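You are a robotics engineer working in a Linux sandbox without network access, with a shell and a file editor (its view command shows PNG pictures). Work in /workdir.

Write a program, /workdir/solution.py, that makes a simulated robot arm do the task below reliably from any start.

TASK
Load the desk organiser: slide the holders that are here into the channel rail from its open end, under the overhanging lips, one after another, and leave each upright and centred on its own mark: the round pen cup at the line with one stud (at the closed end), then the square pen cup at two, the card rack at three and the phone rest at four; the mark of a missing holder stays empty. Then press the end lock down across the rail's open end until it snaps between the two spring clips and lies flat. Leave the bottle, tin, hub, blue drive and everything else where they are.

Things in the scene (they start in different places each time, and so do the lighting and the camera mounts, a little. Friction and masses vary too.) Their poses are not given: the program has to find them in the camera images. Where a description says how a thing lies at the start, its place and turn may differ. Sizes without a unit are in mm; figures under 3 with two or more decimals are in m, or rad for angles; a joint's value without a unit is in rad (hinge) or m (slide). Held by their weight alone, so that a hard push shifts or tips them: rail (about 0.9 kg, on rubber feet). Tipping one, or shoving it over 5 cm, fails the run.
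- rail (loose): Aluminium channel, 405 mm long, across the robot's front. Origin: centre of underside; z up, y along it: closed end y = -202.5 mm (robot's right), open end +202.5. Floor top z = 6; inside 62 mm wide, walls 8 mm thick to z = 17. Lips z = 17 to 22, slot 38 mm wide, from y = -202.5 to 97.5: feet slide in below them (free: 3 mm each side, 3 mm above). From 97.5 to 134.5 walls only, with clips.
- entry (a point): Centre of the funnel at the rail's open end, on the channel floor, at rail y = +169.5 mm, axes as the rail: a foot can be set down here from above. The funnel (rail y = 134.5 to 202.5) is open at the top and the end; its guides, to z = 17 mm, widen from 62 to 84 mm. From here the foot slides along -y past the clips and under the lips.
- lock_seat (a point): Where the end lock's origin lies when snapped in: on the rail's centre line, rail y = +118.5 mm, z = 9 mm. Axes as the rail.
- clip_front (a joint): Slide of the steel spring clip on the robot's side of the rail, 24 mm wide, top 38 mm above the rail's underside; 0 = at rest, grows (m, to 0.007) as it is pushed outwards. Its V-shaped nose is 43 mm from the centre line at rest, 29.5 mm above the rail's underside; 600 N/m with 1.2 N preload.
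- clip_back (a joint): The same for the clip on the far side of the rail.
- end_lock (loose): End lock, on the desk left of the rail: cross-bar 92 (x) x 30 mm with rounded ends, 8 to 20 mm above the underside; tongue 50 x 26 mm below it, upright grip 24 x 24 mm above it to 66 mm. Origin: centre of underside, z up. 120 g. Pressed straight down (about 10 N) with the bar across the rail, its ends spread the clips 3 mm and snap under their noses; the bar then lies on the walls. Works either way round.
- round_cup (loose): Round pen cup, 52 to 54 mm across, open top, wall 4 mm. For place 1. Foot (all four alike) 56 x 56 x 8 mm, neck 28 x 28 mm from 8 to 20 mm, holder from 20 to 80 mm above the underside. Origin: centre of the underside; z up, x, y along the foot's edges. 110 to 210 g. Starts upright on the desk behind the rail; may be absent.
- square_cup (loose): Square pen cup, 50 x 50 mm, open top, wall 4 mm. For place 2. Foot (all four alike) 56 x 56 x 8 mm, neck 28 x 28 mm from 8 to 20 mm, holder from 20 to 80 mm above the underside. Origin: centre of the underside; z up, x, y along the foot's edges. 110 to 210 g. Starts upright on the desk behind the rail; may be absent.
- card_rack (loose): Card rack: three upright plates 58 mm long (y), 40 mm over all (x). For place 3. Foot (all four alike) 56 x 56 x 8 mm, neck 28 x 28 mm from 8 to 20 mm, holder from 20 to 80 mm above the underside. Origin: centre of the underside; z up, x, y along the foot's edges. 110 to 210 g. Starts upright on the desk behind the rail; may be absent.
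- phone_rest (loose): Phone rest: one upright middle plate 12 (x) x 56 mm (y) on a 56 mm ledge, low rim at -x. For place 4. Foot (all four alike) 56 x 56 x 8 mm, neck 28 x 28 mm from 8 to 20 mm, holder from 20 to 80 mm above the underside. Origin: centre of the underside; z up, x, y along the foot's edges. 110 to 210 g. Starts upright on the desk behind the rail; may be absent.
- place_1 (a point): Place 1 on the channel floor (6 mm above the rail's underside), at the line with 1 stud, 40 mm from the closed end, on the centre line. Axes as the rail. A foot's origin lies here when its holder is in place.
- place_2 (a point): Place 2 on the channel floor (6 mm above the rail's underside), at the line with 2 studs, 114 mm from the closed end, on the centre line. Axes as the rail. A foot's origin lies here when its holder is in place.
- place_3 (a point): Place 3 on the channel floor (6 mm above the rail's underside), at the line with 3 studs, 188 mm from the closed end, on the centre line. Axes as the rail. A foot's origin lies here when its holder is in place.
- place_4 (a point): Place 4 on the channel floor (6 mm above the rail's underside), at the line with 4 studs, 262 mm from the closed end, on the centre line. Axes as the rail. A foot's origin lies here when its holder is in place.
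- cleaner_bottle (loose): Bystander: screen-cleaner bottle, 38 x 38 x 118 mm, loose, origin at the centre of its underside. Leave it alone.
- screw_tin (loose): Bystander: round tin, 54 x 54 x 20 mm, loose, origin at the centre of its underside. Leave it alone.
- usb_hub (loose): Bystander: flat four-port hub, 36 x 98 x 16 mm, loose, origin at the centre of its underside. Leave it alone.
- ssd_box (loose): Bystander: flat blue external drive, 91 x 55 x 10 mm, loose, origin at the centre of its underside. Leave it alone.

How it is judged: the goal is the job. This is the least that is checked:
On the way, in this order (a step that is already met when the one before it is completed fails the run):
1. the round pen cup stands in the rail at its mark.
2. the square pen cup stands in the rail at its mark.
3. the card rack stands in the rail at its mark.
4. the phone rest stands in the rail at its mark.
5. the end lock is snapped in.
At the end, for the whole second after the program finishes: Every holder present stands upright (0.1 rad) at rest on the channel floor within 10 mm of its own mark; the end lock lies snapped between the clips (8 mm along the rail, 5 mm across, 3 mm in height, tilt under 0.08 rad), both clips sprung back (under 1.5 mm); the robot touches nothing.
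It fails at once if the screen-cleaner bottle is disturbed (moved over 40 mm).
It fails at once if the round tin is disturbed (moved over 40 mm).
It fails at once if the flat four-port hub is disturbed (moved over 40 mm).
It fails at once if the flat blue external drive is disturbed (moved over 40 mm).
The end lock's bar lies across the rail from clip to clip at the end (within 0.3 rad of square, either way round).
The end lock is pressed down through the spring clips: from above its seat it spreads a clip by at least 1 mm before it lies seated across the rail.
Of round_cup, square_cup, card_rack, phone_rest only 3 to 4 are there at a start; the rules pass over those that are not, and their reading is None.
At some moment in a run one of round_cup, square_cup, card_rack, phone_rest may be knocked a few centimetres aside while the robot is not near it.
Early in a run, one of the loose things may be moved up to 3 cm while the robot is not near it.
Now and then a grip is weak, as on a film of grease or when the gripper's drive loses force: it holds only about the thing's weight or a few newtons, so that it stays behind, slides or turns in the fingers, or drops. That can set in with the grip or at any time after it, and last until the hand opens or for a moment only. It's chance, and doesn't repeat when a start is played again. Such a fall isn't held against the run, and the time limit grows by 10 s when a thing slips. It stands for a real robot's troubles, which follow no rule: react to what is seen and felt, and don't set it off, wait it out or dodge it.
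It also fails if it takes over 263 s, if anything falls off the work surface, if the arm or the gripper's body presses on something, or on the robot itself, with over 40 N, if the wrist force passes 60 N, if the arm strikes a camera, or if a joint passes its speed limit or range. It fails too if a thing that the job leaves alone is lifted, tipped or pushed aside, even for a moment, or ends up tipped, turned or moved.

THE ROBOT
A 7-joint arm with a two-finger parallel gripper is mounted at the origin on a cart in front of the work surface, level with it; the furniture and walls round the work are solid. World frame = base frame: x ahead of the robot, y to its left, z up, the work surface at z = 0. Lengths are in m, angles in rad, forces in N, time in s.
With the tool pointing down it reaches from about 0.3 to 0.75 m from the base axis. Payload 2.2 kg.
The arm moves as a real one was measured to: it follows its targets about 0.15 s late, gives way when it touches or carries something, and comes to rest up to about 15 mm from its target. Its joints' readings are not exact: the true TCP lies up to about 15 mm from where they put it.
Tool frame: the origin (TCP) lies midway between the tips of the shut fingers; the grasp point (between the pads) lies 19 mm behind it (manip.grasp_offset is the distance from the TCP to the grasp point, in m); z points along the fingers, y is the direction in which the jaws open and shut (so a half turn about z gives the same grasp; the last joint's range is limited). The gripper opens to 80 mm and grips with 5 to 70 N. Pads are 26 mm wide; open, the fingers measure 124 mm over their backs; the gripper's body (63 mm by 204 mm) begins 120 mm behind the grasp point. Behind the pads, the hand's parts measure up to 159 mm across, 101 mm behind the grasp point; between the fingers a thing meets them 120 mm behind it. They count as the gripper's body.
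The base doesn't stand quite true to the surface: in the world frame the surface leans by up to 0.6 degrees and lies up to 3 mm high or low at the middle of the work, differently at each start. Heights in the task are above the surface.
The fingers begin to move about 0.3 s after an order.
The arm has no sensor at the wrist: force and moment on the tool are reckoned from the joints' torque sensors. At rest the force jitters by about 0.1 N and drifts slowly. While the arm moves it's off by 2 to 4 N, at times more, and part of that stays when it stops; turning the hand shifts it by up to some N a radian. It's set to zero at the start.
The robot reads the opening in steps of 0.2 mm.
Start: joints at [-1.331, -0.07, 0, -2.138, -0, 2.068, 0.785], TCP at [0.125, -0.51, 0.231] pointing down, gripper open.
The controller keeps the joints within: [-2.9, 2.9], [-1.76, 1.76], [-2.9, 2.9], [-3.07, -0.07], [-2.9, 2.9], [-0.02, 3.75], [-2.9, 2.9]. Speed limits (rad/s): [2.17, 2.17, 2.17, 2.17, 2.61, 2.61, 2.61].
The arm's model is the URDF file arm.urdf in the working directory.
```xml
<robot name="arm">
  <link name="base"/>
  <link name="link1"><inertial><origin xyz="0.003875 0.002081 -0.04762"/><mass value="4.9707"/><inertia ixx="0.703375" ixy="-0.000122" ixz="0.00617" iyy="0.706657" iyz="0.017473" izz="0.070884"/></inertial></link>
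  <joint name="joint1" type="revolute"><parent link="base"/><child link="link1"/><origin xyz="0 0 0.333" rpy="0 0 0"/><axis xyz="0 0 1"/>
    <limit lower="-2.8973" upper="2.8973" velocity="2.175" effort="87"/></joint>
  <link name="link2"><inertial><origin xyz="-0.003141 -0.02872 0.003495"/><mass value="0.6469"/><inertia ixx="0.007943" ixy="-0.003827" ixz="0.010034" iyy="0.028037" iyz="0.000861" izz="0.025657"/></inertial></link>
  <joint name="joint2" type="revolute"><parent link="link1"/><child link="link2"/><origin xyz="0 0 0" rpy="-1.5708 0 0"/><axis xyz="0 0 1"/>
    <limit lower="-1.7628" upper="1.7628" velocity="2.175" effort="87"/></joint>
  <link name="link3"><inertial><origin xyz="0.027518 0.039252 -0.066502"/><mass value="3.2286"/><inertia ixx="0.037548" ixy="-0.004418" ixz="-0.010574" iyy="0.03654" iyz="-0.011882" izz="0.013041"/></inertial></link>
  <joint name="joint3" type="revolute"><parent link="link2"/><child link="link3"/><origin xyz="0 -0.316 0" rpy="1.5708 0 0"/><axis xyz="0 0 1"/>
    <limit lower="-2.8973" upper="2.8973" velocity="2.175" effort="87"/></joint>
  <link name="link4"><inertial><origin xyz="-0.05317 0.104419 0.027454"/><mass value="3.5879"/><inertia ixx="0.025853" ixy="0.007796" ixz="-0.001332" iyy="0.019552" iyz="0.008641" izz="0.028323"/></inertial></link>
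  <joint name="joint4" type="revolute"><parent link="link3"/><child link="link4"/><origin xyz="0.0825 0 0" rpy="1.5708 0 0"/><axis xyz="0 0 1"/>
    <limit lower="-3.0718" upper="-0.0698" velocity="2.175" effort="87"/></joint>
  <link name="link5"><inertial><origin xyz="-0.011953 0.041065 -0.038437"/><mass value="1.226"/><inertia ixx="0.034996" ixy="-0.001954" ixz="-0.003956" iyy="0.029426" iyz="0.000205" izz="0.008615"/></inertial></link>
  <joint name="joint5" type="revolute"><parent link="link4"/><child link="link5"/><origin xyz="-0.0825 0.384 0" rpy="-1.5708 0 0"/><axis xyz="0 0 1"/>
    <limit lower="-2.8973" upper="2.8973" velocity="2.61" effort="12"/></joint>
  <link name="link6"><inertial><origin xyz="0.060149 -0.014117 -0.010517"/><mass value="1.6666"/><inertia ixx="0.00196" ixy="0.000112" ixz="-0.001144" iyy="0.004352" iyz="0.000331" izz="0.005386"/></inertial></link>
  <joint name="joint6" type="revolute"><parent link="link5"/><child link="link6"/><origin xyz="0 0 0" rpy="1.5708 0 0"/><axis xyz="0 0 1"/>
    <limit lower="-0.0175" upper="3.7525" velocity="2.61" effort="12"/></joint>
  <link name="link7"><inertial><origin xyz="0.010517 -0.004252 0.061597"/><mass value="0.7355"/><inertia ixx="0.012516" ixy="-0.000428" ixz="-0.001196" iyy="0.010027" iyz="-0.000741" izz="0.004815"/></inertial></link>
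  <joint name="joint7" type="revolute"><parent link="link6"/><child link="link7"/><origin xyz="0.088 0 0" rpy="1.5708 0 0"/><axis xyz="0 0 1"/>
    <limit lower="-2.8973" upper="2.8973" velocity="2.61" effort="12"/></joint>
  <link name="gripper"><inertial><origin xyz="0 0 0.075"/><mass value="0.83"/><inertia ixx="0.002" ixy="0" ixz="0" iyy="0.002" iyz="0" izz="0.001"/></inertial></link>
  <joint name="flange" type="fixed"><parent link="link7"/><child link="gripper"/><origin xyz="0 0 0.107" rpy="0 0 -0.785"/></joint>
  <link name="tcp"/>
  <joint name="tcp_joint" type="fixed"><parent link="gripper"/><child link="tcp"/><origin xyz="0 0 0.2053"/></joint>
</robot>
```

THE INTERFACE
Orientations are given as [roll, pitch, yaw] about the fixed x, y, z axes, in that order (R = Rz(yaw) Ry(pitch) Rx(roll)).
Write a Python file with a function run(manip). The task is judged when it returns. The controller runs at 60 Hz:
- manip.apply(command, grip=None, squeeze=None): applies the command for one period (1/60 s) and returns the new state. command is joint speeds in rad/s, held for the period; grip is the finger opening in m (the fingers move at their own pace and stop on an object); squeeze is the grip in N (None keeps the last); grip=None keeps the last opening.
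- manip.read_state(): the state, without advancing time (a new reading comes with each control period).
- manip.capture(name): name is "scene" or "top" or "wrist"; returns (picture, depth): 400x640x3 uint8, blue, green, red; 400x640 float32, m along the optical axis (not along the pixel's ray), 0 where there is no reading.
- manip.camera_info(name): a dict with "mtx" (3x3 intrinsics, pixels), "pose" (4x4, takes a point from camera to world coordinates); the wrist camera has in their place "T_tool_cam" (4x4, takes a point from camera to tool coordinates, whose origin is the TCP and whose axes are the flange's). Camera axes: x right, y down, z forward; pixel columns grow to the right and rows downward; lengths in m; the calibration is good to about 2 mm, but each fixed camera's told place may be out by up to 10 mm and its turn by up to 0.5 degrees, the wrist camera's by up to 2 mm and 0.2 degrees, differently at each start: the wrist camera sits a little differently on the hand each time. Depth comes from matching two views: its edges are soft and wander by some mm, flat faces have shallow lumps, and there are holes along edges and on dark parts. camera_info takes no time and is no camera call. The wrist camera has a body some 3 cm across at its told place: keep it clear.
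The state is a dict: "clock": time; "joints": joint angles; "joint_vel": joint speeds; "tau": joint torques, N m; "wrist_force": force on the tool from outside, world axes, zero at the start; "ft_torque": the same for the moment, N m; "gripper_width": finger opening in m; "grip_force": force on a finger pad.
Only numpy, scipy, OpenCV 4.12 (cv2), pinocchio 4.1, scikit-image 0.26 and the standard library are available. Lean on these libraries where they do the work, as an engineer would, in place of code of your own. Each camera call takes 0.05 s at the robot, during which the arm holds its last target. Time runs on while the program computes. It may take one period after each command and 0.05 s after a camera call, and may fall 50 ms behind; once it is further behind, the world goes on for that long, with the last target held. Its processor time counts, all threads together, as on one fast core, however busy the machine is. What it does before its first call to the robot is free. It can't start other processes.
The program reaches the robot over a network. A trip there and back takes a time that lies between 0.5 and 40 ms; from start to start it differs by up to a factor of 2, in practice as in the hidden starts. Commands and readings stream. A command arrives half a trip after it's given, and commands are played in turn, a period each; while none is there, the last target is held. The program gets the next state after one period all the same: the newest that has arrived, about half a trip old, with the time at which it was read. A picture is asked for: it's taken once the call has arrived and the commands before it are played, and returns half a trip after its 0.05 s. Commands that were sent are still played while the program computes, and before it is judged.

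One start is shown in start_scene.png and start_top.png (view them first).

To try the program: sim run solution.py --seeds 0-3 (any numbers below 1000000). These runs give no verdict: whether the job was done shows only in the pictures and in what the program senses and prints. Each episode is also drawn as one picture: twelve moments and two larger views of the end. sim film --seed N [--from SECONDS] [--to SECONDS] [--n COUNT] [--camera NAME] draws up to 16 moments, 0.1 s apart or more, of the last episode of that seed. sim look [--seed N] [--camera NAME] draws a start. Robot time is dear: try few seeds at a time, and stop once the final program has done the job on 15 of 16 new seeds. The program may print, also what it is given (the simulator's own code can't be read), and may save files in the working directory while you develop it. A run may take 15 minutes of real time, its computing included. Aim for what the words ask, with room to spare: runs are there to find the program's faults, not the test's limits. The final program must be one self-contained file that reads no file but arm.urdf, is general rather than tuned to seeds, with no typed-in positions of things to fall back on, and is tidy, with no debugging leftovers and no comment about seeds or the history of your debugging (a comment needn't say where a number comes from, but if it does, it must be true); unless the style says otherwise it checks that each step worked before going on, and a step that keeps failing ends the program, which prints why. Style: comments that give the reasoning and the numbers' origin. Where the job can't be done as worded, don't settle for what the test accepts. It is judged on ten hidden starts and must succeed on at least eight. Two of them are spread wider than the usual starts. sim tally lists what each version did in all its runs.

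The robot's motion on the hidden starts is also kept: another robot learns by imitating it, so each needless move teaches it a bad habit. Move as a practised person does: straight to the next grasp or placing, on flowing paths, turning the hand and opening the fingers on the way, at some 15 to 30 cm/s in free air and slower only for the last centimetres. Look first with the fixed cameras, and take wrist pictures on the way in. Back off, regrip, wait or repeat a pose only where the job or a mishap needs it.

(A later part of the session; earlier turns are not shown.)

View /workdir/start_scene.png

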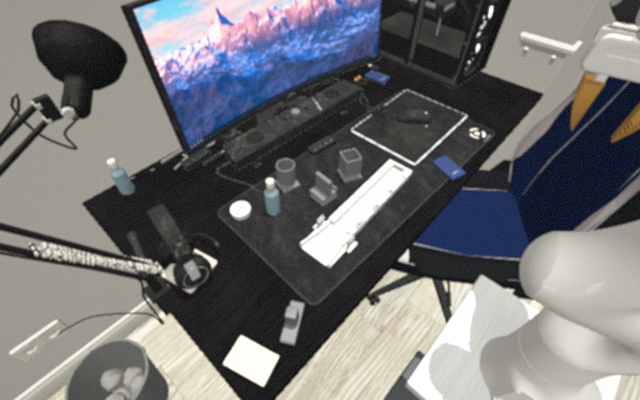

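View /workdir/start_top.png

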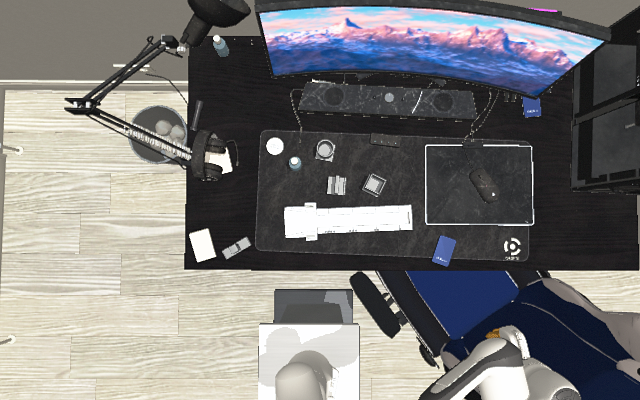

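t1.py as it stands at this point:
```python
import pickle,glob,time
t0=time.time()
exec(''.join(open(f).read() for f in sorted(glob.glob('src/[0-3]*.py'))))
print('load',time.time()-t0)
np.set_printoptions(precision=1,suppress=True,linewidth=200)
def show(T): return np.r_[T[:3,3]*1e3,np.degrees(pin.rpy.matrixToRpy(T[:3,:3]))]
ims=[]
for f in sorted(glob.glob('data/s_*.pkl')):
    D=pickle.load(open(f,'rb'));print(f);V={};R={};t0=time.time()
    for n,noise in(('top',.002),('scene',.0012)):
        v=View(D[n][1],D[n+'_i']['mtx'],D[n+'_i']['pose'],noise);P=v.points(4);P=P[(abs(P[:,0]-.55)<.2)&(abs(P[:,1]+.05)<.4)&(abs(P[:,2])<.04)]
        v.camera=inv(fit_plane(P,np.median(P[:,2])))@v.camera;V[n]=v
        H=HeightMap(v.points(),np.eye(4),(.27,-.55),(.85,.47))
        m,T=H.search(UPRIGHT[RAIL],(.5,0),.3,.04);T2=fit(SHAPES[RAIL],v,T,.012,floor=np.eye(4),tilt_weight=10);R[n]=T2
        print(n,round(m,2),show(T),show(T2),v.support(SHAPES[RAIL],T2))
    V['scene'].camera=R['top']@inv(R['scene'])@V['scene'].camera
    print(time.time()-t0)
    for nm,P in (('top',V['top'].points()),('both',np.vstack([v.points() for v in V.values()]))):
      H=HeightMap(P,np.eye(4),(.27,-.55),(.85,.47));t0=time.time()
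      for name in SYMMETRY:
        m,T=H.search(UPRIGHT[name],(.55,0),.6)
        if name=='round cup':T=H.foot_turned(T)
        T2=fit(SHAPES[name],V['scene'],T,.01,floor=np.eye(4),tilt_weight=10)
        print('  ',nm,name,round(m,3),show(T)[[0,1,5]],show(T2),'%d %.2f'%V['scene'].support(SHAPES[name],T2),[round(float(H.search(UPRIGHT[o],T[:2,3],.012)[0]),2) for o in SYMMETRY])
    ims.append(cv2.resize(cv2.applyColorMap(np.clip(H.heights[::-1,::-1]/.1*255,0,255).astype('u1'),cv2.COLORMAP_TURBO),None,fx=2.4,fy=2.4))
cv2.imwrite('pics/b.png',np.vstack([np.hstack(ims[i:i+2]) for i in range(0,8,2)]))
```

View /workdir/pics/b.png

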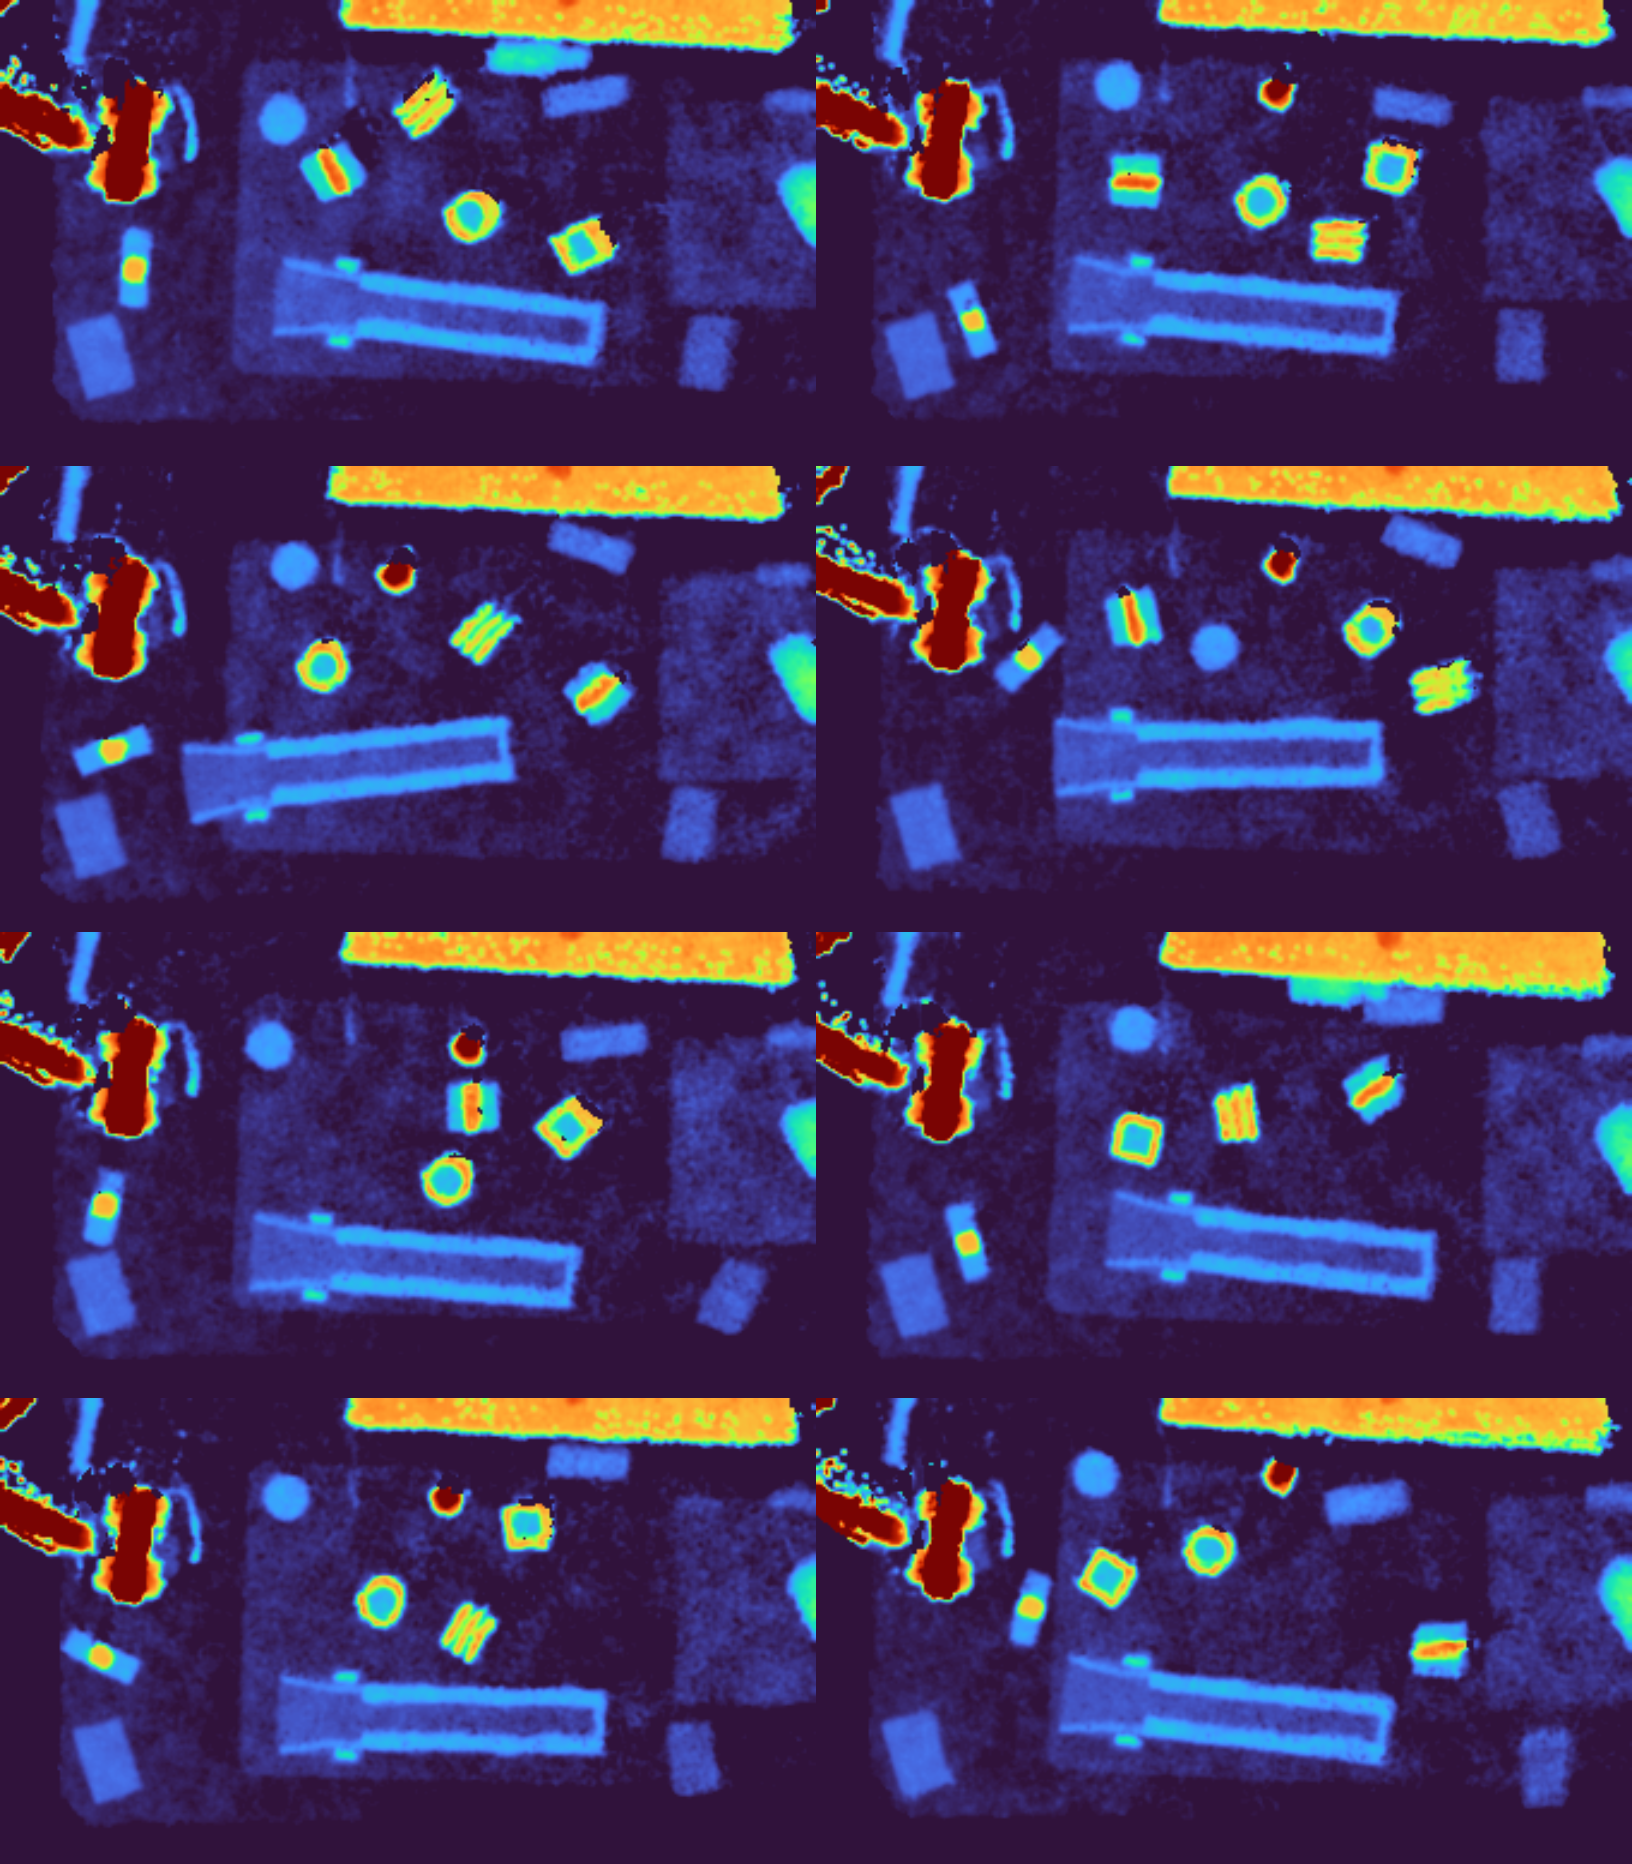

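```bash
cd /workdir; cat > t2.py <<'E'
import pickle,glob,time
exec(''.join(open(f).read() for f in sorted(glob.glob('src/[0-3]*.py'))))
np.set_printoptions(precision=1,suppress=True,linewidth=200)
def show(T): return np.r_[T[:3,3]*1e3,np.degrees(pin.rpy.matrixToRpy(T[:3,:3]))]
from scipy.optimize import least_squares
for f in sorted(glob.glob('data/p1_*')):
    log,pics=pickle.load(open(f,'rb'));c=pics[0];v=View(c['d'],c['i']['mtx'],c['i']['pose'],.002)
    P=v.points(4);P=P[(abs(P[:,0]-.55)<.2)&(abs(P[:,1]+.05)<.4)&(abs(P[:,2])<.04)];v.camera=inv(fit_plane(P,np.median(P[:,2])))@v.camera
    H=HeightMap(v.points(),np.eye(4),(.27,-.55),(.85,.47));G={n:H.search(UPRIGHT[n],(.55,0),.6)[1] for n in SYMMETRY};R=H.search(UPRIGHT[RAIL],(.5,0),.3,.04)[1];print('top',show(R));obs=[]
    for k,c in enumerate(pics[2:-2]):
      for sh in ((0,.5,1) if 'mv' in c['tag'] else (1,)):
        q=c['s0']['joints']*(1-sh)+sh*c['s1']['joints']
        t0=time.process_time();tool=tool_pose(q);v=View(c['d'],c['i']['mtx'],tool@c['i']['T_tool_cam'],.0006);v.hide_fingers(tool,.08);t1=time.process_time()
        if k==0:
            P=v.points(6);desk=fit_plane(P[(abs(P[:,0]-.55)<.2)&(abs(P[:,2])<.04)],0.005)
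            R0=R;R=HeightMap(v.points(2),desk,(.27,-.55),(.85,.47)).search(UPRIGHT[RAIL],(.5,0),.3,.04)[1];G={n:R@inv(R0)@g for n,g in G.items()};t1=time.process_time()
        R=fit(SHAPES[RAIL],v,R,.012,floor=R);t2=time.process_time()
        print(c['tag'],sh,show(R),show(R@pose((0,.12,0)))[:3],'%d %.2f'%v.support(SHAPES[RAIL],R),'ms %.0f %.0f'%((t1-t0)*1e3,(t2-t1)*1e3))
        if 'mv' not in c['tag'] and c['tag']!='i': obs.append((q,inv(v.camera)@R,c['i']['T_tool_cam']))
        if k<3 or c['tag'] in 'gj':
          for n in G:
            t0=time.process_time();m,T=HeightMap(v.points(2),R,*[carry(inv(R),G[n][:3,3])[:2]+s for s in(-.1,.1)]).search(UPRIGHT[n],carry(inv(R),G[n][:3,3])[:2],.04);t1=time.process_time()
            if m<.3:
              T=fit(SHAPES[n],v,T,.01,floor=R);t2=time.process_time();print('       ',n,'%.2f'%m,show(inv(R)@T),'%d %.2f'%v.support(SHAPES[n],T),'ms %.0f %.0f'%((t1-t0)*1e3,(t2-t1)*1e3))
    def res(x):
        Rr=R@pose(x[7:10],pin.exp3(x[10:13]));Cm=pose(x[13:16],pin.exp3(x[16:19]));o=[]
        for q,Z,C in obs:
            E=inv(Rr)@tool_pose(q+x[:7])@C@Cm@Z;o+=[E[:3,3]*1e3,pin.log3(E[:3,:3])*200]
        return np.r_[np.concatenate(o),x[:7]*30,x[13:16]*300,x[16:]*150]
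    r=least_squares(res,np.zeros(19));print(r.x*1e3);print(r.fun[:-13].reshape(-1,6))
E
OMP_NUM_THREADS=1 python3 t2.py
```

```text
top [459.  -82.    0.    0.    0.   -7.5]
a 1 [451.8 -92.2   9.9  -0.5  -0.   -5.7] [463.6  27.2   8.8] 865 0.97 ms 91 9
        round cup 0.06 [127.2 -27.1  -0.4  -0.7  -0.5   8.1] 566 0.81 ms 7 8
        square cup 0.10 [ 106.1 -167.2   -0.6   -0.1    0.3   35.4] 242 0.82 ms 7 5
        phone rest 0.06 [161.8 149.9  -0.5  -0.4  -0.4 -56.4] 780 0.92 ms 18 5
b 1 [455.3 -94.5  11.   -0.6  -0.1  -5.6] [467.   24.9   9.7] 752 0.98 ms 4 8
        round cup 0.07 [126.8 -26.3  -0.2  -0.1  -0.7  11.5] 415 0.86 ms 7 7
        square cup 0.10 [ 106.  -166.8   -0.4   -0.4   -0.4   34.5] 574 0.93 ms 7 6
        card rack 0.26 [253.7  48.1  -0.3   0.2   0.5  46.4] 476 0.92 ms 11 5
        phone rest 0.23 [161.9 150.6   0.   -0.6  -0.1 123.8] 259 0.88 ms 18 5
c 1 [462.6 -92.7  13.3  -0.6  -0.5  -5.6] [474.2  26.7  11.9] 548 0.98 ms 4 9
        round cup 0.09 [126.1 -26.8  -0.6   0.5   0.3   7. ] 630 0.92 ms 7 8
        phone rest 0.05 [161.7 149.7  -0.4  -0.1  -0.3 -55.9] 260 0.97 ms 18 4
d 1 [466.6 -86.9  13.7  -0.3  -0.5  -5.7] [478.5  32.5  13.1] 616 0.98 ms 3 8
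e 1 [467.4 -83.7  12.3  -0.1  -0.5  -5.4] [478.6  35.8  12.1] 458 0.98 ms 3 8
f 1 [463.5 -85.4  11.1  -0.2  -0.4  -5.3] [474.6  34.   10.7] 634 0.99 ms 3 9
g 1 [458.8 -86.7   9.7  -0.4  -0.4  -5.4] [470.   32.7   9. ] 409 1.00 ms 4 9
        round cup 0.12 [126.7 -27.5  -0.8   0.2   0.    2.6] 653 0.95 ms 7 8
        square cup 0.16 [ 105.5 -168.6   -0.9    0.4    0.5   34.3] 251 0.98 ms 7 5
mvh 0 [459.5 -88.2  10.1  -0.4  -0.2  -5.3] [470.5  31.3   9.3] 478 0.99 ms 4 9
mvh 0.5 [459.3 -84.7   9.6  -0.4  -0.   -5.2] [470.2  34.8   8.7] 481 0.99 ms 4 10
mvh 1 [459.5 -80.9   9.1  -0.3  -0.1  -5.3] [470.5  38.6   8.4] 482 0.99 ms 4 9
mvh 0 [462.3 -88.8  10.7  -0.3  -0.3  -5.3] [473.4  30.7  10. ] 675 0.99 ms 4 10
mvh 0.5 [462.5 -81.2  11.   -0.4  -0.3  -5.2] [473.4  38.3  10.3] 675 0.99 ms 4 10
mvh 1 [462.2 -73.2  11.2  -0.4  -0.3  -5.2] [473.1  46.3  10.4] 674 0.99 ms 3 9
mvh 0 [465.5 -86.7  11.6  -0.2  -0.3  -5.5] [476.9  32.7  11.2] 544 0.98 ms 3 8
mvh 0.5 [465.5 -81.2  12.1  -0.2  -0.6  -5.4] [476.9  38.2  11.7] 543 0.98 ms 3 8
mvh 1 [465.3 -75.5  12.6  -0.2  -0.6  -5.4] [476.6  44.   12.2] 543 0.98 ms 3 8
h 1 [467.6 -84.   12.5  -0.2  -0.6  -5.4] [478.9  35.4  12.1] 458 0.99 ms 3 9
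i 1 [466.9 -83.8  12.3  -0.1  -0.4  -5.6] [478.5  35.7  12.1] 456 0.98 ms 3 8
i 1 [467.2 -84.   12.5  -0.2  -0.5  -5.6] [478.9  35.4  12.2] 461 0.98 ms 3 8
i 1 [467.8 -83.8  12.4  -0.1  -0.5  -5.3] [478.9  35.6  12.1] 457 0.99 ms 3 8
i 1 [467.7 -83.4  12.4  -0.1  -0.5  -5.4] [478.9  36.1  12.2] 459 0.99 ms 3 8
i 1 [467.4 -83.8  12.4  -0.1  -0.5  -5.4] [478.8  35.6  12.2] 455 0.99 ms 3 8
j 1 [469.1 -85.3  13.5   0.1  -0.8  -5.6] [480.9  34.2  13.7] 253 0.99 ms 3 7
        phone rest 0.17 [161.6 150.9  -0.6  -0.2   0.  -55. ] 472 0.98 ms 18 5
        end lock 0.03 [  9.1 382.2  -2.9   0.2   0.3   4. ] 442 0.99 ms 13 4
k 1 [463.7 -85.8  12.1   0.1  -0.6  -5.5] [475.2  33.7  12.3] 711 0.99 ms 4 9
[ -0.   13.2   4.2  -8.4  15.9   9.5  10.8  -9.6   4.3 -10.1   3.9  13.9 -18.7  -1.5  -0.2   0.1   1.5   1.9   1.5]
[[-0.1 -0.3  0.3  0.3  0.1 -0.1]
 [ 0.4 -0.6  0.3  0.3  0.3  0.1]
 [ 0.5  0.   0.3 -0.1 -0.   0.2]
 [-0.2 -0.2 -0.  -0.2  0.2 -0.5]
 [-0.3  0.1 -0.2 -0.1  0.2  0.1]
 [-0.1 -0.  -0.2  0.1  0.1  0.2]
 [-0.2  0.5 -0.3  0.3 -0.4  0.1]
 [-0.1 -0.1 -0.1 -0.3 -0.  -0.1]
 [-0.1  0.1 -0.  -0.1 -0.5 -0.3]
 [ 0.1  0.4  0.1 -0.1  0.1  0.2]]
top [480.  35.   0.   0.  -0.   5.]
a 1 [479.9  10.8   4.5  -1.    0.8   7.2] [464.7 129.8   2.4] 699 0.97 ms 87 9
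        round cup 0.11 [126.3  15.7   0.4  -0.3  -0.5  -5.1] 634 0.95 ms 7 7
        square cup 0.20 [125.9  16.    0.5  -0.2  -0.2  78.2] 333 0.68 ms 7 5
        card rack 0.27 [ 143.8 -184.5    0.2   -0.2   -0.3   44.1] 582 0.86 ms 11 5
        phone rest 0.03 [  57.5 -319.    -0.4   -0.1    0.1   37.2] 332 0.96 ms 18 5
b 1 [481.9   8.8   5.6  -1.1   0.6   7.2] [466.8 127.8   3.3] 643 0.97 ms 4 8
        round cup 0.18 [125.5  15.2   0.3  -0.3  -0.1  75.4] 477 0.95 ms 7 8
        square cup 0.24 [126.5  16.5   0.9   1.7  -0.5   0.7] 240 0.61 ms 7 5
        card rack 0.09 [ 144.8 -184.1    1.3   -0.1   -0.2   43.3] 169 0.98 ms 11 4
        phone rest 0.08 [  57.6 -319.8   -0.4   -0.6   -0.5   36. ] 453 0.96 ms 18 5
c 1 [488.8   7.9   8.1  -1.    0.1   7.3] [473.5 126.9   6. ] 679 0.97 ms 3 9
        round cup 0.08 [125.9  15.6   0.    0.   -0.  -11.8] 308 0.82 ms 7 7
        square cup 0.16 [126.3  15.8   1.8  -0.   -0.1  15.6] 189 0.74 ms 7 5
        card rack 0.21 [ 144.  -183.7    0.2    0.1    0.4   43.9] 721 0.94 ms 11 5
d 1 [492.9  13.8   9.5  -0.7  -0.    7.1] [477.9 132.9   8. ] 701 0.99 ms 3 9
e 1 [493.5  17.    8.8  -0.6   0.    7.4] [477.9 135.9   7.5] 579 0.99 ms 3 9
f 1 [489.1  15.    7.3  -0.7   0.2   7.3] [473.8 134.    5.9] 550 0.99 ms 3 9
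g 1 [484.3  14.    5.6  -0.7   0.4   7.6] [468.5 132.9   4.1] 270 0.99 ms 3 9
        card rack 0.15 [ 143.2 -185.5   -0.1    0.3    0.1   44. ] 561 0.94 ms 11 6
mvh 0 [485.3  12.8   5.8  -0.8   0.3   7.4] [469.9 131.8   4. ] 317 0.99 ms 3 8
mvh 0.5 [485.1  16.7   5.3  -0.8   0.3   7.5] [469.4 135.6   3.7] 316 0.98 ms 3 8
mvh 1 [485.1  21.2   4.8  -0.7   0.3   7.6] [469.3 140.2   3.2] 315 0.98 ms 3 8
mvh 0 [488.2  12.4   6.7  -0.8   0.2   7.4] [472.7 131.4   5.1] 471 0.98 ms 3 9
mvh 0.5 [488.2  20.4   6.9  -0.8   0.3   7.3] [472.8 139.4   5.2] 471 0.98 ms 3 9
mvh 1 [487.9  28.3   7.   -0.8   0.2   7.4] [472.5 147.3   5.3] 469 0.98 ms 4 9
mvh 0 [491.6  14.1   7.9  -0.7   0.1   7.4] [476.  133.1   6.4] 657 0.99 ms 3 10
mvh 0.5 [491.3  20.    8.4  -0.7   0.    7.4] [475.7 139.    7. ] 659 0.99 ms 4 9
mvh 1 [491.3  26.3   9.   -0.7  -0.2   7.4] [475.7 145.3   7.5] 665 1.00 ms 4 9
h 1 [493.7  17.2   8.7  -0.6  -0.1   7.5] [478.  136.2   7.5] 581 0.98 ms 4 9
i 1 [494.1  16.7   8.9  -0.6  -0.1   7.6] [478.2 135.6   7.5] 565 0.98 ms 3 9
i 1 [493.6  16.8   8.8  -0.6  -0.1   7.4] [478.1 135.8   7.4] 572 0.98 ms 3 9
i 1 [493.5  17.    8.8  -0.6  -0.1   7.4] [478.  135.9   7.5] 575 0.98 ms 3 9
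i 1 [493.7  17.    8.8  -0.6  -0.    7.5] [478.1 136.    7.6] 573 0.98 ms 3 9
i 1 [493.7  16.7   8.7  -0.6  -0.    7.5] [478.  135.6   7.5] 574 0.99 ms 3 9
j 1 [496.8  16.3  10.6  -0.5  -0.2   7.3] [481.5 135.3   9.5] 510 0.97 ms 3 8
        round cup 0.10 [125.8  16.    0.   -0.4   0.2  76.1] 584 0.95 ms 7 8
        square cup 0.23 [125.2  17.5  -0.5   1.5   0.1  10.8] 288 0.65 ms 7 5
        end lock 0.03 [ 52.7 288.8  -2.5  -0.1  -0.1 103.5] 453 0.99 ms 13 4
k 1 [492.4  16.1   8.8  -0.6   0.    7.3] [477.2 135.1   7.6] 730 0.98 ms 3 9
[ -0.   10.5   2.4  -7.5  16.4   8.6  12.   -6.5   3.9  -8.4   9.   10.4 -19.9   0.7  -0.3  -0.2   1.    0.6   0.4]
[[-0.1 -0.1  0.1 -0.   0.5  0. ]
 [ 0.2  0.3  0.1 -0.   0.2  0. ]
 [ 0.3 -0.3  0.1  0.  -0.2  0.4]
 [-0.3  0.1 -0.2 -0.   0.  -0.5]
 [-0.   0.2 -0.  -0.2  0.  -0.1]
 [-0.2 -0.5 -0.1 -0.1  0.1 -0.4]
 [-0.2 -0.   0.   0.2  0.   0.4]
 [ 0.2  0.4 -0.2  0.  -0.3  0.2]
 [ 0.1 -0.3 -0.   0.  -0.3  0.1]
 [-0.   0.2  0.1  0.1 -0.1 -0.1]]
```

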